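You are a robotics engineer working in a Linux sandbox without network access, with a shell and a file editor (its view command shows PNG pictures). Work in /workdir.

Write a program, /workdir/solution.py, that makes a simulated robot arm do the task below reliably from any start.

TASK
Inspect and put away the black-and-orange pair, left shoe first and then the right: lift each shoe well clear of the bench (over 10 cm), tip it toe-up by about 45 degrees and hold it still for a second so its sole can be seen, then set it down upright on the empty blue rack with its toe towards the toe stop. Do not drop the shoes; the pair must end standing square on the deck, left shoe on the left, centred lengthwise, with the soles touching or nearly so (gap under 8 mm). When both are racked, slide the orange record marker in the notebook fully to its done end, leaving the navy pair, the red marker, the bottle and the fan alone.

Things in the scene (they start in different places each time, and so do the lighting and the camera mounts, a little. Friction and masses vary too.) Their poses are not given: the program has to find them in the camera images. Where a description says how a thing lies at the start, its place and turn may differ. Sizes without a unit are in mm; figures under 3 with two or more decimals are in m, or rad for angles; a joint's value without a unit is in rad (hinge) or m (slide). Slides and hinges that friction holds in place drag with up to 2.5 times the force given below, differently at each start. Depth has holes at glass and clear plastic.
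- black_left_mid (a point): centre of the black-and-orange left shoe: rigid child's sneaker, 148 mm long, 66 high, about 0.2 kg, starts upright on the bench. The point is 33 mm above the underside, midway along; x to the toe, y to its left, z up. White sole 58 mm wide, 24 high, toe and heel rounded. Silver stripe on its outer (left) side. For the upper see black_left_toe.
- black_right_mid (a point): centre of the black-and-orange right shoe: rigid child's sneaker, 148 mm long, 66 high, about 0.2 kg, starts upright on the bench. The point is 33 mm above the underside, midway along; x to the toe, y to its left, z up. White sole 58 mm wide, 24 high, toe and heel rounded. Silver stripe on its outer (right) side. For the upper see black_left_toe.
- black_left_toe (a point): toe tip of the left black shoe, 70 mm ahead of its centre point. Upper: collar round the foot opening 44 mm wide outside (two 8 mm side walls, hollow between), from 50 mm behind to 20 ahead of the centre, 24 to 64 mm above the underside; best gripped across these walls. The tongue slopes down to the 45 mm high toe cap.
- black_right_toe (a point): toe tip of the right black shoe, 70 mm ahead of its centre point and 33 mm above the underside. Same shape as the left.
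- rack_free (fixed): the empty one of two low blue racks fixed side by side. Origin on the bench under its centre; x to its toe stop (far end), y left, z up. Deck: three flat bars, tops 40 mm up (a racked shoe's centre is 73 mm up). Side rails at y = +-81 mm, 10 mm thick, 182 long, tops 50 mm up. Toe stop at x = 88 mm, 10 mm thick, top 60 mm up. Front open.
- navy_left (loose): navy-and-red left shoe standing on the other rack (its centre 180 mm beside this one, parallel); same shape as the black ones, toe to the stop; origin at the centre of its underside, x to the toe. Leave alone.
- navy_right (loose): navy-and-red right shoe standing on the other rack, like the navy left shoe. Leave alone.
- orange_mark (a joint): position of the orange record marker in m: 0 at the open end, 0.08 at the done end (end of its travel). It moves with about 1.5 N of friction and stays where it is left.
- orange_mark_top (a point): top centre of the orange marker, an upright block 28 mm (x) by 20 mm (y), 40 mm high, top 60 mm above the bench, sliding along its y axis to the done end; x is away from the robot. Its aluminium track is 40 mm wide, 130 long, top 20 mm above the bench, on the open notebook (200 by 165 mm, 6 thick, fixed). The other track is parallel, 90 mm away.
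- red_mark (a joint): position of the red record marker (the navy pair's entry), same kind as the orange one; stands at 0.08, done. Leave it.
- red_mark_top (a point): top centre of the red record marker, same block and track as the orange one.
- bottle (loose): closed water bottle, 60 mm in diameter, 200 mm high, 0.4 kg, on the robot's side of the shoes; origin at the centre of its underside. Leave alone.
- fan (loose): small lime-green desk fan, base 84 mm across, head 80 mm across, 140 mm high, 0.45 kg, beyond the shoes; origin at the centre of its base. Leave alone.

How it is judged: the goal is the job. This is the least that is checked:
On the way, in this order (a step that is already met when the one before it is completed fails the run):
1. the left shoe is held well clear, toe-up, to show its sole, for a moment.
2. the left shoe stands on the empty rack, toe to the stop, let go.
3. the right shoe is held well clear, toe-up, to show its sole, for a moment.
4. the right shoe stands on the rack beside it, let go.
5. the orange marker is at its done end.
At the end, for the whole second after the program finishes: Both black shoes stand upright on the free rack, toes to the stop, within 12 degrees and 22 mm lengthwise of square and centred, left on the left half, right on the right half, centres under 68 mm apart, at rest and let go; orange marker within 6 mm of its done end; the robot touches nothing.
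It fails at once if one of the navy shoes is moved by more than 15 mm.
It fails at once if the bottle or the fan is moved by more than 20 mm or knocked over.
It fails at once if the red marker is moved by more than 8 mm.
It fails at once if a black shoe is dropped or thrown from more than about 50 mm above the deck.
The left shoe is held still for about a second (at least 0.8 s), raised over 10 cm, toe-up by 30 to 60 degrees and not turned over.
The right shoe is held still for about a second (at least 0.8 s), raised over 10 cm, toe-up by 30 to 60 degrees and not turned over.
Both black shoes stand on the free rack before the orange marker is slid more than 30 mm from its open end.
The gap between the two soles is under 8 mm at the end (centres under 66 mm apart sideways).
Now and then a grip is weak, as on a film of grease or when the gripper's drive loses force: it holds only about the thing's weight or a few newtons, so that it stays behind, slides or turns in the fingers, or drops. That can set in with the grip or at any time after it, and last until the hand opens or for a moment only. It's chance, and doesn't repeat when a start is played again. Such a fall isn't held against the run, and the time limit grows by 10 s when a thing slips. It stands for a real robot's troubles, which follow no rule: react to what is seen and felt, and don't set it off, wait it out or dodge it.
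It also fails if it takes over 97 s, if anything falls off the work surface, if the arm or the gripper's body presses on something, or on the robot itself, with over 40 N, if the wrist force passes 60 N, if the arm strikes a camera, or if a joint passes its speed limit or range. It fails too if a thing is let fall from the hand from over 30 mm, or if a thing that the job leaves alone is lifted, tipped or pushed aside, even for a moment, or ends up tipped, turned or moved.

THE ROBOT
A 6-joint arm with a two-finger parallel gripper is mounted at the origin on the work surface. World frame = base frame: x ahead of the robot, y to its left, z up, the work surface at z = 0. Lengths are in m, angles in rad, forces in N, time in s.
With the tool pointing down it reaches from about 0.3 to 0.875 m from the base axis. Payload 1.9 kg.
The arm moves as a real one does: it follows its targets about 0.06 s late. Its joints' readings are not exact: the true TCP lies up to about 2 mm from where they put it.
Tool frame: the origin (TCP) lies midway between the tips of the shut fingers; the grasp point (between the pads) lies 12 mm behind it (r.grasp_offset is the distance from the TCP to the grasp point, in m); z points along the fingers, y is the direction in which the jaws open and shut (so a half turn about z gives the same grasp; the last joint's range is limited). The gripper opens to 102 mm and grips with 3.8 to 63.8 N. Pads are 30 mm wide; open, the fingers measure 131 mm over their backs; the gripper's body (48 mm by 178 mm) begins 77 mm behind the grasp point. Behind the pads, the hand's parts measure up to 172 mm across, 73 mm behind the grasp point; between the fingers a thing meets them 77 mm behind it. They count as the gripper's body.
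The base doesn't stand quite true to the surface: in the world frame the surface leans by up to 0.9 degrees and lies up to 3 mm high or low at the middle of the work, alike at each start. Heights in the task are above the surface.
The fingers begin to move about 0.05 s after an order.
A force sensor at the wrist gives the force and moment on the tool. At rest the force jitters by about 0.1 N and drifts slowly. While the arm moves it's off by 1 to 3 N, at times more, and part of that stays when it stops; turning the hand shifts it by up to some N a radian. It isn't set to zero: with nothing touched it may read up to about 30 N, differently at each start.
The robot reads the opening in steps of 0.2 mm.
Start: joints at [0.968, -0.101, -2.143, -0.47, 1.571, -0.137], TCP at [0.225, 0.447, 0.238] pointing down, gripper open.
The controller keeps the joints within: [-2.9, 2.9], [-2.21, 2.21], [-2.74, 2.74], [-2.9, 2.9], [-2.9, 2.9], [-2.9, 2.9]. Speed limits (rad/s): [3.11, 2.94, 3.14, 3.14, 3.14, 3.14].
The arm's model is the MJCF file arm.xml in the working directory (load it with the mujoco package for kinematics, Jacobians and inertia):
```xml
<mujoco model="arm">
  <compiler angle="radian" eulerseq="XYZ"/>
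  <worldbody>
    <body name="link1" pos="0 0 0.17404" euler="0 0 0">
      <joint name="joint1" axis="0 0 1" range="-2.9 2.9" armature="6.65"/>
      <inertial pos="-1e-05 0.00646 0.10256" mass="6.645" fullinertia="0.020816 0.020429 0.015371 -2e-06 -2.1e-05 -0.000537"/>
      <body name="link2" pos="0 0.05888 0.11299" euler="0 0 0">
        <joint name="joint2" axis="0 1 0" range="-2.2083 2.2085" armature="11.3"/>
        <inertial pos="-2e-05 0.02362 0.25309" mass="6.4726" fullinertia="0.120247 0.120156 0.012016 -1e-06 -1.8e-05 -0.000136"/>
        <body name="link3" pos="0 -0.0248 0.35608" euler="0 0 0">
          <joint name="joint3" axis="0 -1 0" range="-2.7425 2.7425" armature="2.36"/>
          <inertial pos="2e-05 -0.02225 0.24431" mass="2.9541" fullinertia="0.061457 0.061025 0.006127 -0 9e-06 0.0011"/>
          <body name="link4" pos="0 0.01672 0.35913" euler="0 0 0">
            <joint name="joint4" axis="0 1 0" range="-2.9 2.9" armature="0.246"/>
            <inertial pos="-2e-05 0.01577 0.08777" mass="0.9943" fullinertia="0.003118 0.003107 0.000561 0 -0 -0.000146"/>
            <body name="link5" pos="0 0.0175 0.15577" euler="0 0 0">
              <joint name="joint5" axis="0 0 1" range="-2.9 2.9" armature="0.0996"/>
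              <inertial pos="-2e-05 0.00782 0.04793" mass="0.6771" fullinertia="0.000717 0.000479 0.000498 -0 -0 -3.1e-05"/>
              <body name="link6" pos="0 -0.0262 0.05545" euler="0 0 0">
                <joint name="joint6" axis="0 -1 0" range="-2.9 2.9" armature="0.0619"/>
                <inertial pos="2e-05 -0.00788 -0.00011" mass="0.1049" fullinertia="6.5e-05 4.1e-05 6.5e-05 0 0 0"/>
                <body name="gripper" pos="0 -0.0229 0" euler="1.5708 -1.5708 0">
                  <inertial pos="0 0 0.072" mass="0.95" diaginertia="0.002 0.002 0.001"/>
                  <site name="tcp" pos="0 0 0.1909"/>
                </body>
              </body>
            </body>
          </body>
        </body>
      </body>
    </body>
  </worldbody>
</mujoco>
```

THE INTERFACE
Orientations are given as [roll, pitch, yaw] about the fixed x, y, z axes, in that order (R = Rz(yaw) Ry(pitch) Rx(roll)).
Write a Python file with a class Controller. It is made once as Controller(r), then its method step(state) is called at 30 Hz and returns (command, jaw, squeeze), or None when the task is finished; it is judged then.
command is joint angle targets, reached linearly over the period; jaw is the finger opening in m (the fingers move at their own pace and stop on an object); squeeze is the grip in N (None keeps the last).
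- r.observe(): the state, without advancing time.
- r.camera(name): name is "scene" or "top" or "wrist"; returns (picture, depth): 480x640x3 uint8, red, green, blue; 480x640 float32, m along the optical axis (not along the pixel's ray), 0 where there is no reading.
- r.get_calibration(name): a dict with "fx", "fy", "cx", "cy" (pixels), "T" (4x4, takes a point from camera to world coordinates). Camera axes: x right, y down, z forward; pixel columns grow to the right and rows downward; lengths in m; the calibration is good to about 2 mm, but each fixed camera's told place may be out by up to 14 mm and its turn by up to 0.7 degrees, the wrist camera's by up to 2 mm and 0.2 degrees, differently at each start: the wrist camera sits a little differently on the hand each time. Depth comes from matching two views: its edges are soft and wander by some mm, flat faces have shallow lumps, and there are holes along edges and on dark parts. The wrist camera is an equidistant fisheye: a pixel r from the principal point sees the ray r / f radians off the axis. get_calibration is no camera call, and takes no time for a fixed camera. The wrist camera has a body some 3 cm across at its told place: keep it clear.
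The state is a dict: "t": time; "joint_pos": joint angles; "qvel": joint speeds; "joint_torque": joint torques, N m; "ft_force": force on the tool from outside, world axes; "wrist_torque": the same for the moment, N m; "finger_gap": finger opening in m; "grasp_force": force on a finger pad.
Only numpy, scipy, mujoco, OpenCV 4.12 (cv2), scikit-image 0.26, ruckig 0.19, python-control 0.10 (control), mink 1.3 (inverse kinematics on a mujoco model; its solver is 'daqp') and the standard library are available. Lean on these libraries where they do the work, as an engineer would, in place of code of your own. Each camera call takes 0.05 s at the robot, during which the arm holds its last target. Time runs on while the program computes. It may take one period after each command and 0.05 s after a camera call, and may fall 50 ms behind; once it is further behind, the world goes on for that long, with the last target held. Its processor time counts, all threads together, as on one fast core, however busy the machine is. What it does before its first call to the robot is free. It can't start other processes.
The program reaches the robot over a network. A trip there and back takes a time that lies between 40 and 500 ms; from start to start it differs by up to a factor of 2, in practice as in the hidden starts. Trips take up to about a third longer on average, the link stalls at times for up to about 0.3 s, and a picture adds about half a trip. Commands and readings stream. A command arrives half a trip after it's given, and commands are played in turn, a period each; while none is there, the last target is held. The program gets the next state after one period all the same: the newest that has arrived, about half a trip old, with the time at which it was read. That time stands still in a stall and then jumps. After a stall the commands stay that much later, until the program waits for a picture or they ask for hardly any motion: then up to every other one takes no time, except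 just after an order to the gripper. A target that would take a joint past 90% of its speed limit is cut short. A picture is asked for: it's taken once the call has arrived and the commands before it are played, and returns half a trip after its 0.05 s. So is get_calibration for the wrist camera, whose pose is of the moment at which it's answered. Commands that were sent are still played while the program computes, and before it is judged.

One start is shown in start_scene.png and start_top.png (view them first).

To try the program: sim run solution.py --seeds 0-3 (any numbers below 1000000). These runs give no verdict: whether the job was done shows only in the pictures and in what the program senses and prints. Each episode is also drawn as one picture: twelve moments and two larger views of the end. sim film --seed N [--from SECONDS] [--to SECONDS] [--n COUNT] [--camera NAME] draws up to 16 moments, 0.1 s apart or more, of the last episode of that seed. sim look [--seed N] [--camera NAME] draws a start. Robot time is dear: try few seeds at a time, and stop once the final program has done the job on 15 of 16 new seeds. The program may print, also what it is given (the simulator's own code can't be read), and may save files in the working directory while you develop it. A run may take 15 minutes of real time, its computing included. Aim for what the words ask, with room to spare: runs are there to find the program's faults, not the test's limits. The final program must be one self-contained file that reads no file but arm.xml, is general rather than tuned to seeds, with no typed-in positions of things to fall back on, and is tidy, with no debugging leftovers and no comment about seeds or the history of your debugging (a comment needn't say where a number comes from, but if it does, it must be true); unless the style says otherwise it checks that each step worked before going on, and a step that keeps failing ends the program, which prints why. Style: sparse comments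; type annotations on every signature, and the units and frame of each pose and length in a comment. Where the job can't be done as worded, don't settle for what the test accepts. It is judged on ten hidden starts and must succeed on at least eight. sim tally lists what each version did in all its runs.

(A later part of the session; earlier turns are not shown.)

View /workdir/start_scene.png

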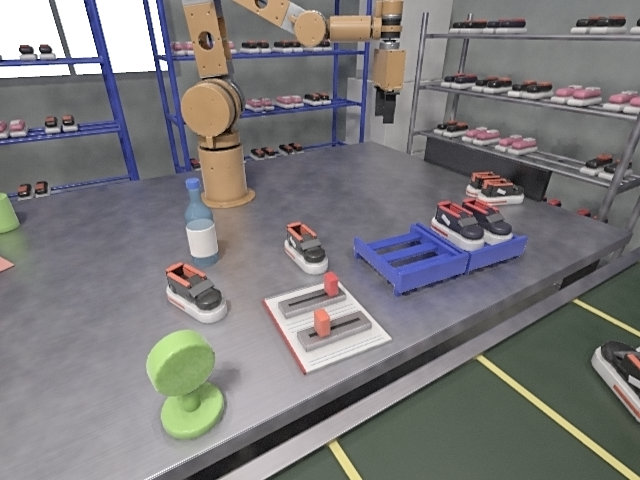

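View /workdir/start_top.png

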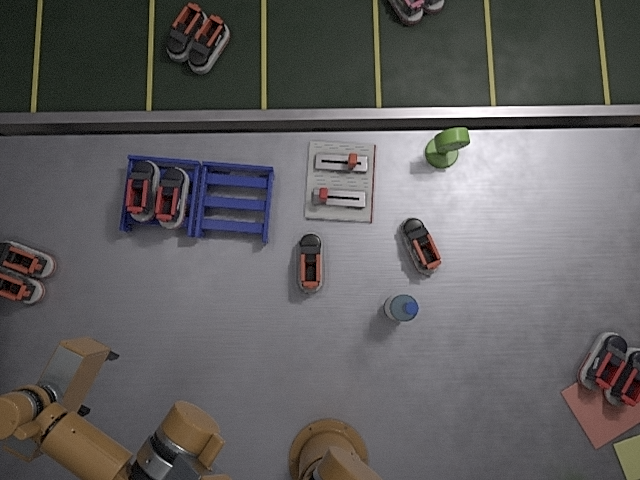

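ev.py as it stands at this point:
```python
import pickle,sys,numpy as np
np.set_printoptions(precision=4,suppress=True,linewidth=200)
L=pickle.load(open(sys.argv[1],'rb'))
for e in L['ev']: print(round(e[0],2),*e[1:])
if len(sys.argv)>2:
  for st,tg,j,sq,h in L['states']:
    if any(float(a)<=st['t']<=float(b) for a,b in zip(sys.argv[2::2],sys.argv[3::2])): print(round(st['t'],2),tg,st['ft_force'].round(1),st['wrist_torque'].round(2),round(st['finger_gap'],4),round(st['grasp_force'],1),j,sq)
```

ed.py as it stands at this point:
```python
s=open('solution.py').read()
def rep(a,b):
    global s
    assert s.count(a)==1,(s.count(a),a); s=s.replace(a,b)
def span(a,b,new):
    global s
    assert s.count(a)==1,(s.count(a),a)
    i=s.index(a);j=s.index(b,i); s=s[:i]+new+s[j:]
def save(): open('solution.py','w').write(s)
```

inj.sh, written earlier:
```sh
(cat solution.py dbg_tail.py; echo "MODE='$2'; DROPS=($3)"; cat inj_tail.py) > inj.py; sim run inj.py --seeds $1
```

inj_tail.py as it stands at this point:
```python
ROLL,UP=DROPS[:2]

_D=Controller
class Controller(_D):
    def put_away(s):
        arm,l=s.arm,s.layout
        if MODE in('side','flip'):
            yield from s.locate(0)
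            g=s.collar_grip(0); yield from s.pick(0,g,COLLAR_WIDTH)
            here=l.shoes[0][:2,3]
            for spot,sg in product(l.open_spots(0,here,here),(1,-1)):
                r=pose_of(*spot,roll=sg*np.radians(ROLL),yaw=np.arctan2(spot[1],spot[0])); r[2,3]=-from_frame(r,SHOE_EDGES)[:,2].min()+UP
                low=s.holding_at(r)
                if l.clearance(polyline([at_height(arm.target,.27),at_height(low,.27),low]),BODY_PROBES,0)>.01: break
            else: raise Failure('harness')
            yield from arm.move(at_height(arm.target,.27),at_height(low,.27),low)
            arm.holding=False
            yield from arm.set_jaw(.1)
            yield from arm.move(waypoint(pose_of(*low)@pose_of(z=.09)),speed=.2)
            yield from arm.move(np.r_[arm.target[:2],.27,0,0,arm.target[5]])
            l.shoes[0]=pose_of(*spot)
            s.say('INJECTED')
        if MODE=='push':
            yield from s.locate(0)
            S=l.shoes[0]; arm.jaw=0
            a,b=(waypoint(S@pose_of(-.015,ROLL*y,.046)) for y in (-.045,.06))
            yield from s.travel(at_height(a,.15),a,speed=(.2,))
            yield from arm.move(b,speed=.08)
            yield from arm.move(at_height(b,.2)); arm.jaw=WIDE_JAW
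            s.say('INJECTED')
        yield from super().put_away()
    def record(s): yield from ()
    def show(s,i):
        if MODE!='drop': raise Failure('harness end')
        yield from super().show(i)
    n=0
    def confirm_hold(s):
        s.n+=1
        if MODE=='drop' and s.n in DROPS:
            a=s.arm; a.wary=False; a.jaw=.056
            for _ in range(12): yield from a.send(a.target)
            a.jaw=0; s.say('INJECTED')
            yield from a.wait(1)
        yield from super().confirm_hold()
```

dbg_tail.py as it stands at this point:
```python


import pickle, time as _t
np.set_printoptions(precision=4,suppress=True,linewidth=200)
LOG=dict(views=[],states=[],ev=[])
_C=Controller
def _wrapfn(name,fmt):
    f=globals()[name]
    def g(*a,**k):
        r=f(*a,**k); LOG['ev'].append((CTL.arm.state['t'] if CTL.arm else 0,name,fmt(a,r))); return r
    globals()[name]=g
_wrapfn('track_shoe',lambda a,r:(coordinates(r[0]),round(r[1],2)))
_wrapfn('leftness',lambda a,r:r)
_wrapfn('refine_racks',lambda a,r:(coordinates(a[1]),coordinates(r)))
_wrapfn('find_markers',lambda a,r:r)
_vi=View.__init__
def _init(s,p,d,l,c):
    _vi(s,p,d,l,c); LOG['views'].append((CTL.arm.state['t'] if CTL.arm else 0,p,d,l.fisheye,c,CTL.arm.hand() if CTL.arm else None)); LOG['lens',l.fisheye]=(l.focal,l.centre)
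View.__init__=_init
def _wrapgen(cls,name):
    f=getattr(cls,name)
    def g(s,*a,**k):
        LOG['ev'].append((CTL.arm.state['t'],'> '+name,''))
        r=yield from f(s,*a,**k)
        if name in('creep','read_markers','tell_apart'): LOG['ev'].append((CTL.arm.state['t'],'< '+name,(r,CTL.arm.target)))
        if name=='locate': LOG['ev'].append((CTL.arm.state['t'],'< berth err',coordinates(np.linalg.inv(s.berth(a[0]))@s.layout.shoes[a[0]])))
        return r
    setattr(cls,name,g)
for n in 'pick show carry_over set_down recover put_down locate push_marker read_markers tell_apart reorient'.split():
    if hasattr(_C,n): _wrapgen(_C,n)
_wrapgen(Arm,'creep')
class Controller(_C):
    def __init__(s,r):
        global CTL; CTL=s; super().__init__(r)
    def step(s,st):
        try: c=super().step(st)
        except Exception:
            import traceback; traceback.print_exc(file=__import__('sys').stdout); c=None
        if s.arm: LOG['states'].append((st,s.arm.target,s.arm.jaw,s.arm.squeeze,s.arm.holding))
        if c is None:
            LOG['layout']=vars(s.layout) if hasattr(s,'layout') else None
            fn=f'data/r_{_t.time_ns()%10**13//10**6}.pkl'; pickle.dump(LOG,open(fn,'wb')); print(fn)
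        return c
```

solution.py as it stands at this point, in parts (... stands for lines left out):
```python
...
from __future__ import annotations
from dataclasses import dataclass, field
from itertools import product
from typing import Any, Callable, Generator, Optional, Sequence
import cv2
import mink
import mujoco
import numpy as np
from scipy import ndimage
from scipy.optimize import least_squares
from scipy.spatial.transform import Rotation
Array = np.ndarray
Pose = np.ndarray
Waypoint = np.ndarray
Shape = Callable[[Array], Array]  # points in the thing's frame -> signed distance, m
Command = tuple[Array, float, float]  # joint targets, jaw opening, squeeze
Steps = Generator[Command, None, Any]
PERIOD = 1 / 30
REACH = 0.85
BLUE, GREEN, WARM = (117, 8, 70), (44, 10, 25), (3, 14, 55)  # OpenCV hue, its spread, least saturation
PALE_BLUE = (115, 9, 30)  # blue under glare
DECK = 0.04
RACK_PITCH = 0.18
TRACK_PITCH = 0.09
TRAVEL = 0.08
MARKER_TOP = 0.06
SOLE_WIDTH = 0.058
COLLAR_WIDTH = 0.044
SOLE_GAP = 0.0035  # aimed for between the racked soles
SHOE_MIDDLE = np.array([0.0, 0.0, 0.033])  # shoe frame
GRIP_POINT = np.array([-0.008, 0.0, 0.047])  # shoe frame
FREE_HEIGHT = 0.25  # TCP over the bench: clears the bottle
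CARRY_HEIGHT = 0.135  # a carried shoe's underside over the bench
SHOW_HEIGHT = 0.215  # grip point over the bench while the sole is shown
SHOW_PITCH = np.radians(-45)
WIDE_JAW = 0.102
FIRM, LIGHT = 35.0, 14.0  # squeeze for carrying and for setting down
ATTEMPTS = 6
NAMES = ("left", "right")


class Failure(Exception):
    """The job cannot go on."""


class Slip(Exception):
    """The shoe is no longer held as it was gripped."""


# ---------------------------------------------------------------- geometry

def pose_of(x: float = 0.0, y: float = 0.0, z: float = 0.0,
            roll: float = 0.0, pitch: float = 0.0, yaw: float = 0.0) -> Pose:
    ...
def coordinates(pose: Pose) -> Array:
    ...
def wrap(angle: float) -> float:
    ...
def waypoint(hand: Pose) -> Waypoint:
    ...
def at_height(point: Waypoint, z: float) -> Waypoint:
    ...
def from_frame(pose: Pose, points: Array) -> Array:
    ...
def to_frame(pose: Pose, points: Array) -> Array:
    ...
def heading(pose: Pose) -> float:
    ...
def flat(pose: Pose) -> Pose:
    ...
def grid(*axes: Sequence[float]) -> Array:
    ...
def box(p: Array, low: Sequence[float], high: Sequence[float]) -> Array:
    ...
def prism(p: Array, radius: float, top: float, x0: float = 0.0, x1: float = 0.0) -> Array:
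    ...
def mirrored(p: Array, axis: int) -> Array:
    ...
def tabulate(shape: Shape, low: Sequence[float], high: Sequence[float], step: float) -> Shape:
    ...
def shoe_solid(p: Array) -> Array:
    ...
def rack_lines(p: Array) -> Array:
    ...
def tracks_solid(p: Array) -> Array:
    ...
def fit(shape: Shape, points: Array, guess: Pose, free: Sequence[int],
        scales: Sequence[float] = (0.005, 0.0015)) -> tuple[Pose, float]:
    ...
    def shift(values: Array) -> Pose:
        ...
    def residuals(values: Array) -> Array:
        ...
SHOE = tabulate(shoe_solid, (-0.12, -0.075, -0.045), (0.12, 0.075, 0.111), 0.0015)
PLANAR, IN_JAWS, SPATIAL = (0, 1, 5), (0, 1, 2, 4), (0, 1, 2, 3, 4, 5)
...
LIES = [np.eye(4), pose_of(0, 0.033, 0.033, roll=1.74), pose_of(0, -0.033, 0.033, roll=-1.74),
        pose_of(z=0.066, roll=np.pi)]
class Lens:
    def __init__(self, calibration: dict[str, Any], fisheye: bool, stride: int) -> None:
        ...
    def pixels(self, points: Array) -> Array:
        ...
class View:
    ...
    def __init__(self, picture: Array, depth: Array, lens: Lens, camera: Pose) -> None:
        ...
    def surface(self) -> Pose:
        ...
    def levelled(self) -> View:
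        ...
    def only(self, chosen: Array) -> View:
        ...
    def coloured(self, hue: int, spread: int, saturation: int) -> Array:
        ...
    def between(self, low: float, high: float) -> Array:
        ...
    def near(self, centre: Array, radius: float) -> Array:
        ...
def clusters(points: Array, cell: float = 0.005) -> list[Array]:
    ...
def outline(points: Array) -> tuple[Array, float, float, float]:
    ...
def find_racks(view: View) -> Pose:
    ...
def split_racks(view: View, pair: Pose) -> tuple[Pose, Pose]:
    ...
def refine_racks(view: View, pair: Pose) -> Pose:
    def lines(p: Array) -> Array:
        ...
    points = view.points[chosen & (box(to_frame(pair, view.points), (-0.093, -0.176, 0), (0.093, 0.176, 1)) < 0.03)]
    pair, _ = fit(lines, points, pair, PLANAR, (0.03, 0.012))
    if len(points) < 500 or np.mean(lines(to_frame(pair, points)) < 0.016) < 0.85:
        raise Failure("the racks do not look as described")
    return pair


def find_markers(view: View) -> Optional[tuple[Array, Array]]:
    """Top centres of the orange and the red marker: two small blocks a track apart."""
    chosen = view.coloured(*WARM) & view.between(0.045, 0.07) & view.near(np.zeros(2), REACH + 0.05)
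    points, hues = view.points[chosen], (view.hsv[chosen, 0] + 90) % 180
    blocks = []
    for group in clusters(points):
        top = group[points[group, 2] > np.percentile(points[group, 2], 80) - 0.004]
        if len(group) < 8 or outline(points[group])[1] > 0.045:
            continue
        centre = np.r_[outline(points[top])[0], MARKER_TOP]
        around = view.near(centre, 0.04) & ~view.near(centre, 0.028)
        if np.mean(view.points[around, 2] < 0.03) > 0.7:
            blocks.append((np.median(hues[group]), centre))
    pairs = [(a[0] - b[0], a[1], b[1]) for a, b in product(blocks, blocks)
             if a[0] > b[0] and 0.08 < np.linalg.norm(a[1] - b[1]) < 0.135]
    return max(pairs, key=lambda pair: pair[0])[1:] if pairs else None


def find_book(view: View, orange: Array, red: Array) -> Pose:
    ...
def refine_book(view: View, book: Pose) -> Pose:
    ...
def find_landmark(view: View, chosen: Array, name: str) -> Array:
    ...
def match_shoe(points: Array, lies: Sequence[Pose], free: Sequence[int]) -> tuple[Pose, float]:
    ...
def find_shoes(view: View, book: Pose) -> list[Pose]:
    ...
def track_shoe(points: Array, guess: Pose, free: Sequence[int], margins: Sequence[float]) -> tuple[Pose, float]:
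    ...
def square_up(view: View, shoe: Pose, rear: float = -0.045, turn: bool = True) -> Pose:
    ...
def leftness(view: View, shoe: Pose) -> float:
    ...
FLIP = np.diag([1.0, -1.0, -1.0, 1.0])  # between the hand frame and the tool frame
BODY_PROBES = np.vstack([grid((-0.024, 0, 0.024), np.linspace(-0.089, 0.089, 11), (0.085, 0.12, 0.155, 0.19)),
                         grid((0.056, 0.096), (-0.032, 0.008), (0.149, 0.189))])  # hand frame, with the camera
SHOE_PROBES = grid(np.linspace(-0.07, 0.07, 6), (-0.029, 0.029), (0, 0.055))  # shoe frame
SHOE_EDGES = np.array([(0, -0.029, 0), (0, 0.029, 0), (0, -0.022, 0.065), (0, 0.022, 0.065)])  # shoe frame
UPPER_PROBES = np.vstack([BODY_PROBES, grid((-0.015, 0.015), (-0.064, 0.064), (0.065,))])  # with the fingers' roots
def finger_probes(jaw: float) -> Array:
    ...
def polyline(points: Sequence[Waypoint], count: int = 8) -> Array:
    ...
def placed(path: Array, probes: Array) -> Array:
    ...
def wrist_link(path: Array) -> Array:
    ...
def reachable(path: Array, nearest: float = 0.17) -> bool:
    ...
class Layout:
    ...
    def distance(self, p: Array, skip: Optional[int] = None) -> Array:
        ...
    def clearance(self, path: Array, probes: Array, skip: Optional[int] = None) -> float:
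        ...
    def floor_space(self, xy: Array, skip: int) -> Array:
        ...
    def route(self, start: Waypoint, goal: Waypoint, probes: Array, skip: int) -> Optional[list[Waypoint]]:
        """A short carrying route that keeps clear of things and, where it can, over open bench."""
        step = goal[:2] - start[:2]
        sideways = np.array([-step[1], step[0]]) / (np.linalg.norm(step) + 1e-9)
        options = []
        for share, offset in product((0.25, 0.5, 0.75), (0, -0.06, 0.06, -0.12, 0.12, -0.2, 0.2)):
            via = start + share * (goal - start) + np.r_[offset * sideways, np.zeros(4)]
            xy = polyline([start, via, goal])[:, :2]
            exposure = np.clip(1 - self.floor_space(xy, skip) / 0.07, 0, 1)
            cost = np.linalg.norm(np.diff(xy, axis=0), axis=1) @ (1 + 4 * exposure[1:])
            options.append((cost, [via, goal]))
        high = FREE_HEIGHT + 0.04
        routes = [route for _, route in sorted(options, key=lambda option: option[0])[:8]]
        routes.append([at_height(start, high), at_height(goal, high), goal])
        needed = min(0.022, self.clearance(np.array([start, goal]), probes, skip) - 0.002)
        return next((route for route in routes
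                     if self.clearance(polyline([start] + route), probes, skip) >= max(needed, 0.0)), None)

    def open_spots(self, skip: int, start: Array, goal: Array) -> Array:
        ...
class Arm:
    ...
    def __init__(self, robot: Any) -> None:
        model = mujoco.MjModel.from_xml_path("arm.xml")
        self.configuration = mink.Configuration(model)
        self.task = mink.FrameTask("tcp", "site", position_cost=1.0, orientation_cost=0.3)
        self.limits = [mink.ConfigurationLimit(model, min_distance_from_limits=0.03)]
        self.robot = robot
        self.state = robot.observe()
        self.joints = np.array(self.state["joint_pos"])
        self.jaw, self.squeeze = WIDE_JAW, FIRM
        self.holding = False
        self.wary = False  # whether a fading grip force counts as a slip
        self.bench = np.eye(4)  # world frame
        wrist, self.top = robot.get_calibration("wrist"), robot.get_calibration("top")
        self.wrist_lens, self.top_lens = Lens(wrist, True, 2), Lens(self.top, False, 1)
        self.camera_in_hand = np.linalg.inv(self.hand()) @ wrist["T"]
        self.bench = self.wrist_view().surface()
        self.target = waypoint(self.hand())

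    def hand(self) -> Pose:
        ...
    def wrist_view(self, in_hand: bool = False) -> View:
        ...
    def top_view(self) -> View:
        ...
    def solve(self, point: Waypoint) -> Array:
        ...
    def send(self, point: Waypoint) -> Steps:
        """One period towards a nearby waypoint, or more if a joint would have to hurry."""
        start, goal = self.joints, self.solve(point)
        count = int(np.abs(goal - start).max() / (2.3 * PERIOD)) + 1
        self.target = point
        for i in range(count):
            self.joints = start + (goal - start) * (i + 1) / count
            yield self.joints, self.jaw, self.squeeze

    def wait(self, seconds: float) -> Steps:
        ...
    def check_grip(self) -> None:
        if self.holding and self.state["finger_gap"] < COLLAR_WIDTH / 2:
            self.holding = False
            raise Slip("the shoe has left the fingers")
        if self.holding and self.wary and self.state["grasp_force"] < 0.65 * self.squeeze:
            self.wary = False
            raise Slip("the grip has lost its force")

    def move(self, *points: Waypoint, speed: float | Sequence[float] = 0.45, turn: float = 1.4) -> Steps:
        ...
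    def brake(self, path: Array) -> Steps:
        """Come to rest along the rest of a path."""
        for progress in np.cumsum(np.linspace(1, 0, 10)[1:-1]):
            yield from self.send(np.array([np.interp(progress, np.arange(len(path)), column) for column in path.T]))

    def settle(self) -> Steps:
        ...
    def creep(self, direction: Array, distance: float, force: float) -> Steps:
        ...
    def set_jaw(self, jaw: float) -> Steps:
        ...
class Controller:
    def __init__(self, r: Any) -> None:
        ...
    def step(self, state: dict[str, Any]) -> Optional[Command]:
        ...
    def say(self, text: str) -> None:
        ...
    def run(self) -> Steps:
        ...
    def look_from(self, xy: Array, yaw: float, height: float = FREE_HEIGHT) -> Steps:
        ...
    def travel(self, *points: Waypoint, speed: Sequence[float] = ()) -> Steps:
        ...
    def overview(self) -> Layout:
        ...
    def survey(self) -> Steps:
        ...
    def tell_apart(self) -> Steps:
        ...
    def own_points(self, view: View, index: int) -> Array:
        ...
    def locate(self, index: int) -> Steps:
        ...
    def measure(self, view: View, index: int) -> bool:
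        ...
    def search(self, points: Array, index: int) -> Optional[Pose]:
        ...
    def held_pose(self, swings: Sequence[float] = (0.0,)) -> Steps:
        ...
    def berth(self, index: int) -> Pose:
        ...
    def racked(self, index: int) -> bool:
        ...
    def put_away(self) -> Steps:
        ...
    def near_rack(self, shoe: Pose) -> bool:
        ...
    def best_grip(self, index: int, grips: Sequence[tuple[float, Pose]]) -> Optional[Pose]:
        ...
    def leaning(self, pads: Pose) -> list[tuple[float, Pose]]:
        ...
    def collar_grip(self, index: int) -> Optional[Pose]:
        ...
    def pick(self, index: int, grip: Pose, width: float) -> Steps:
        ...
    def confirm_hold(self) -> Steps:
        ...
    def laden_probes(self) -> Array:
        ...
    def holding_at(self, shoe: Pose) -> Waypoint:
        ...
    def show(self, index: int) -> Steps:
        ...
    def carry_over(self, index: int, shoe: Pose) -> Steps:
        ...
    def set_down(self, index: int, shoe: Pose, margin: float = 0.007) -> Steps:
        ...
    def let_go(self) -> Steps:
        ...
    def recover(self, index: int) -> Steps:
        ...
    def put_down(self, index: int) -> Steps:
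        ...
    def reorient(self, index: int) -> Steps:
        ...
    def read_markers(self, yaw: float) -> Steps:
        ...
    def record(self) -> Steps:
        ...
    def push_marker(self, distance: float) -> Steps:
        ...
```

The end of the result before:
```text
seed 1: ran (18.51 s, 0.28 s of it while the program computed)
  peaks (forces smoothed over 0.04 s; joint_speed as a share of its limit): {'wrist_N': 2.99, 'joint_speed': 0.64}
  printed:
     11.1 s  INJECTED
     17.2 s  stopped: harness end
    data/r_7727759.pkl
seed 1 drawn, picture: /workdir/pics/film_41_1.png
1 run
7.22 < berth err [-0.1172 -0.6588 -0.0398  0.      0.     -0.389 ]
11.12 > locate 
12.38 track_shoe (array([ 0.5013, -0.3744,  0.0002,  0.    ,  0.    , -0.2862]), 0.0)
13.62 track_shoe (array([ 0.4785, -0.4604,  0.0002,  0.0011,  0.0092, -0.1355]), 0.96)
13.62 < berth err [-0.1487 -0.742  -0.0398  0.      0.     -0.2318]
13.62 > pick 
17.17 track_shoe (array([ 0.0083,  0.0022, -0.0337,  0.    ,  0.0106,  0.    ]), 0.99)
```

```bash
cd /workdir; sed -i 's/g=s.collar_grip(0); yield/g=pose_of(-.008,0,.052); yield/; s/yield from arm.set_jaw(.1)/yield from arm.set_jaw(.056)/; s/at_height(low,.27),low)$/at_height(low,.27),at_height(low,.1),low,speed=(.4,.4,.4,.08))/' inj_tail.py; sed -i 's/BODY_PROBES,0)>.01/BODY_PROBES,0)>.005/' inj_tail.py; sh inj.sh 1 side 69,0.009 | tee o.txt;  python ev.py $(grep -o 'data/r.*pkl' o.txt) | sed -n '15,50p' | cut -c1-120
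```

```text
seed 1: ran (32.33 s, 0.33 s of it while the program computed)
  peaks (forces smoothed over 0.04 s; joint_speed as a share of its limit): {'wrist_N': 5.93, 'joint_speed': 0.64}
  printed:
     15.2 s  INJECTED
     17.9 s  the left shoe has to be turned first
     31.0 s  stopped: harness end
    data/r_7809292.pkl
seed 1 drawn, picture: /workdir/pics/film_42_1.png
1 run
7.18 < berth err [-0.1156 -0.6589 -0.0398  0.      0.     -0.3872]
7.18 > pick 
15.25 > locate 
16.53 track_shoe (array([ 0.5039, -0.3766,  0.0159,  0.3277, -0.0986, -0.1304]), 0.79)
17.85 track_shoe (array([ 0.509 , -0.3824,  0.0289,  1.5693,  0.0087, -0.5961]), 0.99)
17.85 < berth err [-0.1087 -0.6676 -0.0111  1.5693  0.0087 -0.6965]
17.85 > reorient 
17.85 > pick 
22.25 > set_down 
23.45 > creep 
24.22 < creep (True, array([ 0.4637, -0.3762,  0.0492, -0.9671,  0.0998, -0.7412]))
25.62 > locate 
27.4 track_shoe (array([ 0.4838, -0.3676,  0.    , -0.0072,  0.0099, -0.6504]), 0.96)
27.4 < berth err [-0.1308 -0.6487 -0.04    0.      0.     -0.7352]
27.4 > pick 
30.99 track_shoe (array([ 0.0151,  0.0036, -0.0311,  0.    , -0.1622,  0.    ]), 1.0)
```

```bash
cd /workdir; sim film --seed 1 --from 16 --to 31 --n 12; sed -n '/^class Controller/,$p' solution.py
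```

```text
picture: /workdir/pics/part_0_1.png
class Controller:
    def __init__(self, r: Any) -> None:
        self.robot = r
        self.arm: Optional[Arm] = None
        self.steps = self.run()

    def step(self, state: dict[str, Any]) -> Optional[Command]:
        if self.arm is not None:
            self.arm.state = state
        try:
            return next(self.steps, None)
        except Failure as failure:
            self.say(f"stopped: {failure}")
            return None

    def say(self, text: str) -> None:
        print(f"{self.robot.observe()['t']:5.1f} s  {text}")

    def run(self) -> Steps:
        self.arm = Arm(self.robot)
        self.home = at_height(self.arm.target, FREE_HEIGHT)
        yield from self.survey()
        yield from self.put_away()
        yield from self.record()
        self.say("done")

    # -- looking

    def look_from(self, xy: Array, yaw: float, height: float = FREE_HEIGHT) -> Steps:
        """A wrist view with the camera over a spot on the bench and the TCP at the height."""
        arm = self.arm
        point = waypoint(pose_of(*xy, height, yaw=yaw) @ pose_of(*-arm.camera_in_hand[:2, 3]))
        bearing, radius = np.arctan2(point[1], point[0]), np.linalg.norm(point[:2])
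        point[:2] *= np.clip(radius, 0.38, 0.8) / radius
        point[5] = np.clip(point[5], bearing - 2.5, bearing + 2.5)
        yield from self.travel(point)
        yield from arm.settle()
        return arm.wrist_view().levelled()

    def travel(self, *points: Waypoint, speed: Sequence[float] = ()) -> Steps:
        """Rise, cross over everything to the first waypoint, and go on through the rest at their speeds."""
        start, goal = self.arm.target, points[0]
        legs = []
        if np.linalg.norm(goal[:2] - start[:2]) > 0.03 or np.abs(goal[3:] - start[3:]).max() > 0.2:
            legs = [at_height(start, max(start[2], FREE_HEIGHT)), at_height(goal, max(goal[2], FREE_HEIGHT))]
            middle = (legs[0] + legs[1]) / 2
            middle[:2] *= max(1, 0.42 / np.linalg.norm(middle[:2]))
            legs.insert(1, middle)
        yield from self.arm.move(*legs, *points, speed=[0.45] * (len(legs) + 1) + list(speed))

    def overview(self) -> Layout:
        """A rough layout from the top camera, shoes in no particular order."""
        top = self.arm.top_view()
        markers = find_markers(top)
        if markers is None:
            raise Failure("the two markers are not in view")
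        book = find_book(top, *markers)
        bottle = find_landmark(top, top.coloured(*PALE_BLUE) & top.between(0.17, 0.22), "bottle")
        fan = find_landmark(top, top.coloured(*GREEN) & top.between(0.08, 0.16), "fan")
        return Layout(*split_racks(top, find_racks(top)), book, bottle, fan, markers, find_shoes(top, book))

    def survey(self) -> Steps:
        for pictures_left in (2, 1, 0):
            try:
                self.layout = layout = self.overview()
                break
            except Failure:
                if not pictures_left:
                    raise
        view = yield from self.look_from(layout.rack[:2, 3], heading(layout.rack))
        pair = pose_of(*(layout.rack[:3, 3] + layout.taken_rack[:3, 3]) / 2, yaw=heading(layout.rack))
        layout.rack, layout.taken_rack = split_racks(view, refine_racks(view, pair))
        rough = list(layout.shoes)
        left_first = yield from self.tell_apart()

        # The top camera has misplaced the rest by as much as it misplaced the shoes.
        shift = np.mean([fine[:3, 3] - coarse[:3, 3] for fine, coarse in zip(layout.shoes, rough)], axis=0)
        layout.bottle, layout.fan = layout.bottle + shift[:2], layout.fan + shift[:2]
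        layout.book = pose_of(*shift) @ layout.book
        layout.markers = (layout.markers[0] + shift, layout.markers[1] + shift)
        if not left_first:
            layout.shoes.reverse()

    def tell_apart(self) -> Steps:
        """Look at the shoes' sides for the stripes; True if the first shoe is the left one."""
        layout = self.layout
        stations = []
        for shoe, side in product(layout.shoes, (-1, 1)):
            eye = from_frame(shoe, np.array([-0.02, side * 0.17, FREE_HEIGHT + 0.17]))
            sight = np.linspace(from_frame(shoe, np.array([-0.02, 0, 0.04])), eye, 20)
            blocked = prism(sight - np.r_[layout.bottle, 0], 0.03, 0.2).min() < 0.025
            middle = (layout.shoes[0][:2, 3] + layout.shoes[1][:2, 3]) / 2
            stations.append((blocked + np.linalg.norm(eye[:2] - middle), eye[:2], heading(shoe)))
        evidence, seen = 0.0, set()
        for _, eye, yaw in sorted(stations, key=lambda station: station[0]):
            view = yield from self.look_from(eye, yaw)
            for i, sign in enumerate((1, -1)):
                shoe, share = track_shoe(view.points[view.between(0.008, 0.08)], layout.shoes[i], PLANAR, (0.025, 0.008))
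                if share > 0.8:
                    layout.shoes[i] = shoe
                    seen.add(i)
                    evidence += sign * leftness(view, shoe)
            if abs(evidence) > 1.4 and len(seen) == 2:
                break
        if abs(evidence) < 0.5:
            raise Failure("the stripes do not tell the left shoe from the right")
        return evidence > 0

    def own_points(self, view: View, index: int) -> Array:
        """The points of a view that may belong to a black shoe."""
        layout = self.layout
        points = view.points[view.between(0.009, 0.15) & ~view.coloured(*BLUE) & ~view.coloured(*GREEN)]
        keep = SHOE(to_frame(layout.shoes[1 - index], points)) > 0.003
        keep &= tracks_solid(to_frame(layout.book, points)) > 0.005
        keep &= prism(points - np.r_[layout.bottle, 0], 0.036, 0.2) > 0
        keep &= box(to_frame(layout.taken_rack, points), (-0.09, -0.08, 0), (0.09, 0.08, 0.112)) > 0
        on_rack = to_frame(layout.rack, points)
        keep &= (rack_lines(on_rack) > 0.01) & (box(on_rack, (-0.09, -0.086, 0), (0.093, 0.086, DECK)) > 0.006)
        for marker in layout.markers:
            keep &= prism(points - np.r_[marker[:2], 0], 0.021, MARKER_TOP + 0.004) > 0
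        return points[keep]

    def locate(self, index: int) -> Steps:
        """Measure a shoe from above where it was last known to be, or else search for it."""
        shoes = self.layout.shoes
        for _ in range(4):
            bearing = np.arctan2(shoes[index][1, 3], shoes[index][0, 3])
            yaw = bearing + wrap(2 * (heading(shoes[index]) - bearing)) / 2
            view = yield from self.look_from(from_frame(shoes[index], SHOE_MIDDLE)[:2], yaw)
            if self.measure(view, index):
                return view
            found = self.search(self.own_points(view, index), index)
            if found is None:
                yield from self.travel(self.home)
                found = self.search(self.own_points(self.arm.top_view(), index), index)
            if found is not None:
                shoes[index] = found
        raise Failure(f"the {NAMES[index]} shoe cannot be found")

    def measure(self, view: View, index: int) -> bool:
        """Update a shoe's pose, if the view shows it near where it was."""
        shoe, share = track_shoe(self.own_points(view, index), self.layout.shoes[index], SPATIAL, (0.02, 0.008))
        if share > 0.9:
            self.layout.shoes[index] = square_up(view, square_up(view, flat(shoe))) if shoe[2, 2] > 0.997 else shoe
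        return share > 0.9

    def search(self, points: Array, index: int) -> Optional[Pose]:
        """The shoe-shaped group of points nearest to where the shoe was lost."""
        last = self.layout.shoes[index][:2, 3]
        points = points[(points[:, 2] > 0.018) & (np.linalg.norm(points[:, :2], axis=1) < REACH + 0.08)]
        groups = [points[group] for group in clusters(points, 0.006) if len(group) > 200]
        for group in sorted(groups, key=lambda group: np.linalg.norm(group[:, :2].mean(axis=0) - last))[:3]:
            _, length, width, _ = outline(group)
            if 0.08 < length < 0.18 and width < 0.1:
                raised = pose_of(z=max(0.0, np.percentile(group[:, 2], 90) - 0.064))
                shoe, share = match_shoe(group, [raised @ lie for lie in LIES], SPATIAL)
                if share > 0.6:
                    return shoe
        return None

    def held_pose(self, swings: Sequence[float] = (0.0,)) -> Steps:
        """The shoe in the hand frame, sought at these turns about the pads from where it was; None if unseen."""
        arm = self.arm
        yield from arm.settle()
        view = arm.wrist_view(in_hand=True)
        fingers = box(mirrored(view.points, 1), (-0.019, 0.019, -0.004), (0.019, 0.1, 0.2)) < 0
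        between = (np.abs(view.points[:, 1]) < 0.032) & (view.points[:, 2] < 0.07)
        points = view.points[between & ~fingers & ~view.coloured(*BLUE)]
        points = points[from_frame(arm.hand(), points)[:, 2] > 0.009]
        pads = pose_of(z=self.robot.grasp_offset)
        guesses = [pads @ pose_of(pitch=swing) @ np.linalg.inv(pads) @ self.held for swing in swings]
        results = [track_shoe(points, guess, IN_JAWS, (0.04, 0.008)) for guess in guesses]
        held, share = max(results, key=lambda result: result[1])
        return square_up(view, held, -0.01, False) if share > 0.85 else None

    # -- shoes

    def berth(self, index: int) -> Pose:
        """Where a shoe belongs: the left one by the rack, the right one by the left."""
        rack, pitch = self.layout.rack, SOLE_WIDTH + SOLE_GAP
        if index == 0:
            return rack @ pose_of(0, pitch / 2, DECK)
        left = coordinates(np.linalg.inv(rack) @ self.layout.shoes[0])
        return rack @ pose_of(left[0], left[1] - pitch, DECK)

    def racked(self, index: int) -> bool:
        error = coordinates(np.linalg.inv(self.berth(index)) @ self.layout.shoes[index])
        gap_ok = index == 0 or SOLE_GAP - error[1] < 0.0065
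        return bool(gap_ok and np.all(np.abs(error) < (0.01, 0.006, 0.005, 0.08, 0.06, 0.05)))

    def put_away(self) -> Steps:
        """Show and rack each shoe in turn, until one view finds both standing as they should."""
        shown, tries, index = [False, False], [0, 0], 0
        while True:
            view = yield from self.locate(index)
            if index == 1 and self.near_rack(self.layout.shoes[1]) and not (self.measure(view, 0) and self.racked(0)):
                yield from self.locate(0)
                if not self.racked(0):
                    self.say("the left shoe has been disturbed")
                    index = 0
            if shown[index] and self.racked(index):
                self.say(f"the {NAMES[index]} shoe is racked")
                if index == 1:
                    return
                index = 1
                continue
            tries[index] += 1
            if tries[index] > ATTEMPTS:
                raise Failure(f"the {NAMES[index]} shoe is not racked after {ATTEMPTS} tries")
            try:
                grip = self.collar_grip(index)
                if grip is None:
                    yield from self.reorient(index)
                    continue
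                yield from self.pick(index, grip, COLLAR_WIDTH)
                yield from self.confirm_hold()
                if not shown[index]:
                    yield from self.show(index)
                    shown[index] = True
                yield from self.carry_over(index, self.berth(index))
                yield from self.confirm_hold()
                yield from self.set_down(index, self.berth(index))
            except Slip as slip:
                self.say(f"{NAMES[index]} shoe: {slip}")
                yield from self.recover(index)

    def near_rack(self, shoe: Pose) -> bool:
        return bool(np.linalg.norm(shoe[:2, 3] - self.layout.rack[:2, 3]) < 0.2)

    def best_grip(self, index: int, grips: Sequence[tuple[float, Pose]]) -> Optional[Pose]:
        """Of grips (the hand in the shoe frame), each with a cost in m, the cheapest with room for the hand."""
        options = []
        for cost, grip in grips:
            low, near = (waypoint(self.layout.shoes[index] @ grip @ pose_of(z=z)) for z in (0, 0.04))
            path = polyline([at_height(near, 0.2), near, low, at_height(low, 0.2)], 5)
            room = self.layout.clearance(path, UPPER_PROBES, index)
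            if room > 0.002:
                options.append((min(room, 0.022) - cost, grip))
        return max(options, key=lambda option: option[0])[1] if options else None

    def leaning(self, pads: Pose) -> list[tuple[float, Pose]]:
        """Grips with the pads at a pose (shoe frame), or slid or leant along the shoe at a cost."""
        return [(0.012 * abs(lean) + 0.2 * abs(slide),
                 pads @ pose_of(slide, pitch=lean) @ pose_of(z=-self.robot.grasp_offset))
                for lean, slide in product(np.radians([0, 10, -10, 20, -20, 30]), (0, 0.01, -0.01))]

    def collar_grip(self, index: int) -> Optional[Pose]:
        """A grip across the collar that also serves at the rack; None if the shoe lies unfit for one."""
        if self.layout.shoes[index][2, 2] < 0.8:
            return None
        return self.best_grip(index, [(cost, grip) for cost, grip in self.leaning(pose_of(*GRIP_POINT))
                                      if reachable(waypoint(self.berth(index) @ grip)[None])])

    def pick(self, index: int, grip: Pose, width: float) -> Steps:
        """Grip a shoe where it is this wide (m), with the hand at grip (shoe frame), and lift it."""
        arm, shoes = self.arm, self.layout.shoes
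        hand = shoes[index] @ grip
        beside = min(self.layout.distance(from_frame(hand, np.array([[0, y, 0.02] for y in (-width, width)])), index))
        arm.jaw, arm.squeeze = width + (0.008 if beside < 0.004 else 0.03), FIRM
        low, near = waypoint(hand), waypoint(hand @ pose_of(z=0.04))
        yield from self.travel(at_height(near, low[2] + 0.17), near, low, speed=(0.35, 0.12))
        yield from arm.settle()
        yield from arm.set_jaw(0.0)
        self.held = self.gripped = np.linalg.inv(grip)  # the shoe in the hand frame, now and as gripped
        if abs(arm.state["finger_gap"] - width) > 0.006:
            raise Slip("the fingers did not close on the shoe as expected")
        arm.holding = arm.wary = True
        yield from arm.move(at_height(low, low[2] + 0.02), at_height(low, CARRY_HEIGHT + 0.035), speed=(0.1, 0.25))

    def confirm_hold(self) -> Steps:
        held = yield from self.held_pose()
        if held is None:
            raise Slip("the shoe is not where it was gripped")
        change = coordinates(np.linalg.inv(self.gripped) @ held)
        self.held = held
        if np.linalg.norm(change[:3]) > 0.008 or abs(change[4]) > 0.12:
            raise Slip("the shoe has moved in the fingers")

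    def laden_probes(self) -> Array:
        return np.vstack([BODY_PROBES[::2], finger_probes(COLLAR_WIDTH), from_frame(self.held, SHOE_PROBES)])

    def holding_at(self, shoe: Pose) -> Waypoint:
        """The waypoint that puts the held shoe at a pose."""
        return waypoint(shoe @ np.linalg.inv(self.held))

    def show(self, index: int) -> Steps:
        """Hold the shoe still, high and toe-up, over open bench."""
        arm, layout, probes = self.arm, self.layout, self.laden_probes()
        yaws = heading(layout.rack) + np.radians([0, -30, 30, -60, 60])
        for spot, yaw in product(layout.open_spots(index, arm.target[:2], layout.rack[:2, 3]), yaws):
            level = self.holding_at(pose_of(*spot, CARRY_HEIGHT + 0.01, yaw=yaw))
            tipped = self.holding_at(pose_of(*spot, SHOW_HEIGHT, 0, SHOW_PITCH, yaw) @ pose_of(*-GRIP_POINT))
            tipping = polyline([level, tipped])
            if reachable(tipping, 0.2) and layout.clearance(tipping, probes, index) > 0.035:
                route = layout.route(arm.target, level, probes, index)
                if route:
                    break
        else:
            raise Failure("there is no room to show the sole")
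        yield from arm.move(*route, tipped, speed=0.3, turn=1.1)
        yield from self.confirm_hold()
        yield from arm.wait(1.0)
        yield from self.confirm_hold()
        shoe = arm.hand() @ self.held
        if abs(coordinates(shoe)[4] - SHOW_PITCH) > 0.15 or from_frame(shoe, SHOE_PROBES)[:, 2].min() < 0.105:
            raise Slip("the sole was not shown high and tipped")
        yield from arm.move(level, turn=1.1)

    def carry_over(self, index: int, shoe: Pose) -> Steps:
        above = self.holding_at(pose_of(z=CARRY_HEIGHT - shoe[2, 3]) @ shoe)
        route = self.layout.route(self.arm.target, above, self.laden_probes(), index)
        if route is None:
            raise Failure("there is no clear way to carry the shoe")
        yield from self.arm.move(*route, speed=0.3, turn=1.1)

    def set_down(self, index: int, shoe: Pose, margin: float = 0.007) -> Steps:
        """Lower the held shoe to a pose, feeling for the last margin (m); let go and draw back."""
        arm, low = self.arm, self.holding_at(shoe)
        arm.squeeze, arm.wary = LIGHT, False
        above = low[2] + margin + 0.02
        yield from arm.move(at_height(low, max(arm.target[2], above)), at_height(low, above),
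                            at_height(low, low[2] + margin), speed=(0.1, 0.2, 0.07))
        if not (yield from arm.creep(np.array([0, 0, -1.0]), margin + 0.008, 2.5)):
            self.say("no touchdown was felt")  # a weak grip hides it; the next look tells
        self.layout.shoes[index] = shoe
        yield from self.let_go()

    def let_go(self) -> Steps:
        arm = self.arm
        yield from arm.set_jaw(min(WIDE_JAW, max(arm.state["finger_gap"], COLLAR_WIDTH) + 0.008))
        back = np.r_[from_frame(pose_of(*arm.target), np.array([0, 0, 0.04])), arm.target[3:]]
        yield from arm.move(back, at_height(back, max(back[2], 0.17)), speed=(0.12, 0.3))
        arm.jaw = WIDE_JAW

    # -- mishaps

    def recover(self, index: int) -> Steps:
        """After a slip, put down whatever is still held, so that the shoe can be gripped afresh."""
        arm, layout = self.arm, self.layout
        arm.wary = False
        try:
            if arm.holding:
                yield from self.put_down(index)
                return
        except Slip as slip:
            self.say(f"{NAMES[index]} shoe: {slip}")
        below = flat(arm.hand() @ self.gripped)
        if np.linalg.norm(below[:2, 3] - layout.shoes[index][:2, 3]) > 0.02:
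            below[2, 3] = DECK if np.abs(to_frame(layout.rack, below[:3, 3])[:2]).max() < 0.08 else 0.0
            layout.shoes[index] = below
        yield from self.let_go()

    def put_down(self, index: int) -> Steps:
        """Stand a badly held shoe in its berth, where it came from, or on open bench: whichever is at hand."""
        arm, layout = self.arm, self.layout
        self.held = self.gripped
        shoe = arm.hand() @ self.held
        here = shoe[:2, 3]
        places = [place for place in (layout.shoes[index], self.berth(index))
                  if np.linalg.norm(place[:2, 3] - here) < 0.05]
        if places:
            place = places[0]
        elif layout.floor_space(here[None], index)[0] > 0.1:
            place = pose_of(*here, yaw=heading(shoe))
        else:
            place = pose_of(*layout.open_spots(index, here, here)[0], yaw=heading(shoe))
        if shoe[2, 3] - place[2, 3] < 0.015:
            yield from arm.move(self.holding_at(place), speed=0.03)
            yield from self.let_go()
            return
        if np.linalg.norm(place[:2, 3] - here) > 0.02 and layout.floor_space(here[None], index)[0] < 0.1:
            yield from self.carry_over(index, place)
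        yield from arm.move(self.holding_at(pose_of(z=0.05) @ place), speed=0.25, turn=1.4)
        held = yield from self.held_pose((0.0, -0.5, 0.5, -1.0, 1.0))
        if held is not None:
            self.held = held
            path = polyline([arm.target, self.holding_at(pose_of(z=0.04) @ place), self.holding_at(place)])
            if layout.clearance(path, BODY_PROBES, index) > 0.005:
                yield from self.set_down(index, place)
                return
        self.held = self.gripped
        yield from self.set_down(index, place, 0.035)

    def reorient(self, index: int) -> Steps:
        """Move a fallen or awkwardly placed shoe to open bench, a quarter roll nearer to upright.

        A fallen shoe is stood on an edge, past its tipping point, so that it settles the right way.
        """
        arm, layout = self.arm, self.layout
        shoe = layout.shoes[index]
        self.say(f"the {NAMES[index]} shoe has to be turned first")
        if shoe[2, 2] > 0.7:
            pads, width, rolls = pose_of(*GRIP_POINT), COLLAR_WIDTH, [0.0]
        elif shoe[2, 2] < -0.7:
            pads, width, rolls = pose_of(z=0.01, roll=np.pi), SOLE_WIDTH, np.radians([128, -128])
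        else:
            up = np.sign(shoe[2, 1])
            pads, width, rolls = pose_of(-0.008, up * 0.017, 0.033, -up * np.pi / 2), 0.066, [up * np.radians(35)]
        grip = self.best_grip(index, self.leaning(pads) + self.leaning(pads @ pose_of(yaw=np.pi)))
        if grip is None:
            raise Failure(f"there is no room for the hand at the {NAMES[index]} shoe")
        self.held, probes = np.linalg.inv(grip), np.vstack([BODY_PROBES, finger_probes(width)])
        here, yaws = shoe[:2, 3], heading(layout.rack) + np.radians([0, 40, -40, 80, -80, 110, -110])
        for spot, yaw, roll in product(layout.open_spots(index, here, here), yaws, rolls):
            rolled = pose_of(*spot, roll=roll, yaw=yaw)
            rolled[2, 3] = -from_frame(rolled, SHOE_EDGES)[:, 2].min()
            low = self.holding_at(rolled)
            back = waypoint(pose_of(*low) @ pose_of(z=0.04))
            path = polyline([at_height(low, FREE_HEIGHT), low, back, at_height(back, FREE_HEIGHT)])
            if layout.clearance(path, probes, index) > 0.025 and placed(path, BODY_PROBES)[..., 2].min() > 0.012:
                break
        else:
            raise Failure("there is no room to turn the shoe")
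        try:
            yield from self.pick(index, grip, width)
            arm.wary = False
            route = layout.route(arm.target, at_height(low, arm.target[2]), self.laden_probes(), index)
            if route is None:
                raise Failure("there is no clear way to carry the shoe")
            yield from arm.move(*route, speed=0.3, turn=1.2)
            yield from self.set_down(index, rolled)
        except Slip:
            if arm.holding:
                yield from self.set_down(index, shoe)
                return
            raise
        settled = LIES[0] if abs(roll) < np.pi / 2 else LIES[1 if roll > 0 else 2]
        middle = from_frame(rolled, SHOE_MIDDLE)
        layout.shoes[index] = pose_of(*middle[:2], yaw=yaw) @ settled

    # -- the marker

    def read_markers(self, yaw: float) -> Steps:
        """How far the orange marker is from its done end, m."""
        layout = self.layout
        view = yield from self.look_from(layout.book[:2, 3], yaw)
        layout.book = refine_book(view, layout.book)
        markers = find_markers(view.only(view.near(layout.book[:3, 3], 0.13)))
        if markers is None:
            raise Failure("the two markers are not in view")
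        layout.markers = markers
        orange, red = to_frame(layout.book, np.array(markers))
        return red[1] - orange[1]

    def record(self) -> Steps:
        arm, layout = self.arm, self.layout
        for attempt in range(3):
            left = yield from self.read_markers(heading(layout.book))
            if left < 0.003:
                return
            if attempt < 2:
                yield from self.push_marker(left)
        raise Failure("the orange marker does not reach its done end")

    def push_marker(self, distance: float) -> Steps:
        """Push the orange marker along its track with the shut fingers until the end is felt."""
        arm, layout = self.arm, self.layout
        marker = pose_of(*layout.markers[0][:2], yaw=heading(layout.book))
        options = []
        for turn, half_depth in ((0, 0.009), (np.pi / 2, 0.015), (-np.pi / 2, 0.015)):
            contact = -0.01 - half_depth
            start, end = (waypoint(marker @ pose_of(0, y, 0.038, yaw=turn))
                          for y in (contact - 0.012, contact + distance - 0.006))
            path = polyline([at_height(start, FREE_HEIGHT), start, end, at_height(end, FREE_HEIGHT)])
            options.append((min(layout.clearance(path, BODY_PROBES), 0.025), start, end))
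        room, start, end = max(options, key=lambda option: option[0])
        if room < 0.003:
            raise Failure("there is no room for the hand at the marker")
        arm.jaw, arm.squeeze = 0.0, LIGHT
        along = marker[:3, 1]
        yield from self.travel(at_height(start, 0.2), at_height(start, 0.08), start, speed=(0.35, 0.12))
        yield from arm.move(end, speed=0.07)
        yield from arm.creep(along, 0.013, 7.0)
        back = arm.target - np.r_[0.008 * along, 0, 0, 0]
        yield from arm.move(back, at_height(back, 0.12), speed=(0.03, 0.3))
        arm.jaw = WIDE_JAW
```

```bash
cd /workdir; cat > e8.py <<'E'
from ed import *
rep("FIRM, LIGHT = 35.0, 14.0  # squeeze for carrying and for setting down","SQUEEZE = 35.0")
rep("self.jaw, self.squeeze = WIDE_JAW, FIRM","self.jaw = WIDE_JAW")
rep("yield self.joints, self.jaw, self.squeeze","yield self.joints, self.jaw, SQUEEZE")
rep("0.65 * self.squeeze","0.65 * SQUEEZE")
rep("arm.jaw, arm.squeeze = 0.0, LIGHT","arm.jaw = 0.0")
rep("np.linspace(1, 0, 10)[1:-1]","np.linspace(1, 0, 7)[1:-1]")
rep("max(needed, 0.0)","max(needed, -0.005)")
span("LIES = [","\n\n\n","""LIES = [np.eye(4), pose_of(0, 0.033, 0.029, roll=np.pi / 2), pose_of(0, -0.033, 0.029, roll=-np.pi / 2),
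        pose_of(z=0.066, roll=np.pi)]""")
rep('''class Controller:
    def __init__''','''class Controller:
    layout: Layout
    home: Waypoint  # out of the top camera's way
    gripped: Pose  # the shoe in the hand frame, as it was gripped
    held: Pose  # the same, as it was last seen

    def __init__''')
rep("  # the shoe in the hand frame, now and as gripped","")
span("    def look_from","        bearing, radius",'''    def look_from(self, xy: Array, yaw: float) -> Steps:
        """A wrist view with the camera over a spot on the bench."""
        arm = self.arm
        point = waypoint(pose_of(*xy, FREE_HEIGHT, yaw=yaw) @ pose_of(*-arm.camera_in_hand[:2, 3]))
''')
rep('''    def travel(self''','''    def examine(self, thing: Pose, read: Callable[[View], Any]) -> Steps:
        """Read a view from over a thing, moving aside to try again if the reading fails."""
        for aside in (0.0, 0.07, -0.07):
            view = yield from self.look_from(from_frame(thing, np.array([0, aside, 0]))[:2], heading(thing))
            try:
                return read(view)
            except Failure as failure:
                reason = failure
        raise reason

    def travel(self''')
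rep('''        view = yield from self.look_from(layout.rack[:2, 3], heading(layout.rack))
''','')
rep('''        layout.rack, layout.taken_rack = split_racks(view, refine_racks(view, pair))
''','''        layout.rack, layout.taken_rack = yield from self.examine(
            layout.rack, lambda view: split_racks(view, refine_racks(view, pair)))
''')
span("    def read_markers","    def push_marker",'''    def read_markers(self, view: View) -> float:
        """How far the orange marker is from its done end, where the red one stands, in m."""
        layout = self.layout
        book = refine_book(view, layout.book)
        markers = find_markers(view.only(view.near(book[:3, 3], 0.13)))
        if np.linalg.norm(markers[1] - layout.markers[1]) > 0.03:
            raise Failure("the red marker is not where it was")
        layout.book, layout.markers = book, markers
        orange, red = to_frame(book, np.array(markers))
        return float(red[1] - orange[1])

    def record(self) -> Steps:
        for pushes_left in (2, 1, 0):
            distance = yield from self.examine(self.layout.book, self.read_markers)
            if distance < 0.003:
                return
            if pushes_left:
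                yield from self.push_marker(distance)
        raise Failure("the orange marker does not reach its done end")

''')
rep("def find_markers(view: View) -> Optional[tuple[Array, Array]]","def find_markers(view: View) -> tuple[Array, Array]")
rep("    return max(pairs, key=lambda pair: pair[0])[1:] if pairs else None",'''    if not pairs:
        raise Failure("the two markers are not in view")
    return max(pairs, key=lambda pair: pair[0])[1:]''')
rep('''        if markers is None:
            raise Failure("the two markers are not in view")
''','')
span("        beside = min(","        yield from arm.set_jaw(0.0)",'''        beside = from_frame(hand, np.array([[0, y, 0.02] for y in (-width, width)]))
        tight = self.layout.distance(beside, index).min() < 0.004
        arm.jaw = width + (0.007 if tight else 0.03)
        self.held = self.gripped = np.linalg.inv(grip)
        low, near = waypoint(hand), waypoint(hand @ pose_of(z=0.04))
        if tight:
            yield from self.travel(at_height(near, low[2] + 0.17), near, speed=(0.3,))
            if (yield from arm.creep(-hand[:3, 2], 0.04, 10.0)):
                raise Slip("a finger met something on the way down")
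        else:
            yield from self.travel(at_height(near, low[2] + 0.17), near, low, speed=(0.35, 0.12))
        yield from arm.settle()
''')
rep('''        self.held = self.gripped = np.linalg.inv(grip)
        if abs(arm''','''        if abs(arm''')
span("        arm.squeeze, arm.wary = LIGHT","        if not (yield from arm.creep(np","""        arm.wary = False
        top = max(arm.target[2], low[2] + margin)
        yield from arm.move(at_height(low, top), at_height(low, min(top, low[2] + 0.055)),
                            at_height(low, low[2] + margin), speed=(0.1, 0.16, 0.07))
""")
span("        shoe = arm.hand() @ self.held\n        here","        held = yield from self.held_pose((0.0","""        shoe, origin, berth = pose_of(*arm.target) @ self.held, layout.shoes[index], self.berth(index)
        here = shoe[:2, 3]
        if np.linalg.norm(shoe[:3, 3] - origin[:3, 3]) < 0.035:  # hardly lifted yet
            yield from self.set_down(index, origin, max(0.0, shoe[2, 3] - origin[2, 3]))
            return
        if layout.floor_space(here[None], index)[0] > 0.1:
            place = pose_of(*here, yaw=heading(shoe))
        else:
            place = next((place for place in (berth, origin) if np.linalg.norm(place[:2, 3] - here) < 0.06),
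                         pose_of(*layout.open_spots(index, here, here)[0], yaw=heading(shoe)))
            if np.linalg.norm(place[:2, 3] - here) > 0.005 or abs(wrap(heading(place) - heading(shoe))) > 0.05:
                yield from self.carry_over(index, place)
        yield from arm.move(self.holding_at(pose_of(z=0.05) @ place), speed=0.2)
""")
rep("on open bench: whichever is at hand","on open bench: whichever is at hand")
rep('''                shoe, share = track_shoe(view.points[view.between(0.008, 0.08)], layout.shoes[i], PLANAR, (0.025, 0.008))
''','''                shoe, share = track_shoe(points, layout.shoes[i], PLANAR, (0.025, 0.008))
''')
rep('''            for i, sign in enumerate((1, -1)):
''','''            points = view.points[view.between(0.008, 0.08)]
            for i, sign in enumerate((1, -1)):
''')
rep('''    """The shoe is no longer held as it was gripped."""''','''    """A grip has failed, or the shoe is no longer held as it was gripped."""''')
save()
E
python e8.py; sed -i "s/ read_markers tell_apart/ examine tell_apart/; s/name in('creep','read_markers','tell_apart')/name in('creep','tell_apart') or (name=='examine' and isinstance(r,float))/; s/s.arm.squeeze/35/" dbg_tail.py
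cat > inj_tail.py <<'E'

_D=Controller
class Controller(_D):
    n=0
    def confirm_hold(s):
        s.n+=1; a=s.arm
        if s.n in DROPS:
            a.wary=False; a.jaw=.0462
            for _ in range(2): yield from a.send(a.target)
            a.jaw=0; s.say('INJECTED')
            yield from a.wait(.4)
            yield from super().confirm_hold()
            raise Slip('fake')
        yield from super().confirm_hold()
    k=0
    def racked(s,i):
        ok=super().racked(i)
        if ok and i==1 and s.k==0: s.k=1; s.say('FAKE not racked'); return False
        return ok
E
sh inj.sh 2 x 2,10 | tee o.txt;  python ev.py $(grep -o 'data/r.*pkl' o.txt) | sed -n '14,200p' | cut -c1-120
```

```text
seed 2: stopped at 99.93 s: the program stopped with an error, or used up its computing time (99.93 s, 0.97 s of it while the program computed)
  peaks (forces smoothed over 0.04 s; joint_speed as a share of its limit): {'wrist_N': 11.64, 'joint_speed': 0.7}
  printed:
    Traceback (most recent call last):
      File "/workdir/inj.py", line 1248, in step
        fn=f'data/r_{_t.time_ns()%10**13//10**6}.pkl'; pickle.dump(LOG,open(fn,'wb')); print(fn)
                                                       ~~~~~~~~~~~^^^^^^^^^^^^^^^^^^^
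    OSError: [Errno 27] File too large
     12.4 s  INJECTED
     13.0 s  left shoe: the shoe is not where it was gripped
     36.4 s  the left shoe is racked
     44.4 s  right shoe: the grip has lost its force
     56.7 s  INJECTED
     57.3 s  right shoe: the shoe is not where it was gripped
     57.5 s  right shoe: the shoe has left the fingers
     79.9 s  FAKE not racked
     91.9 s  the right shoe is racked
     99.9 s  done
seed 2 drawn, picture: /workdir/pics/film_43_2.png
1 run
Traceback (most recent call last):
  File "/workdir/ev.py", line 3, in <module>
    L=pickle.load(open(sys.argv[1],'rb'))
                  ~~~~^^^^^^^^^^^^^^^^^^
FileNotFoundError: [Errno 2] No such file or directory: 'data/r_{_t.time_ns()%10**13//10**6}.pkl'
```

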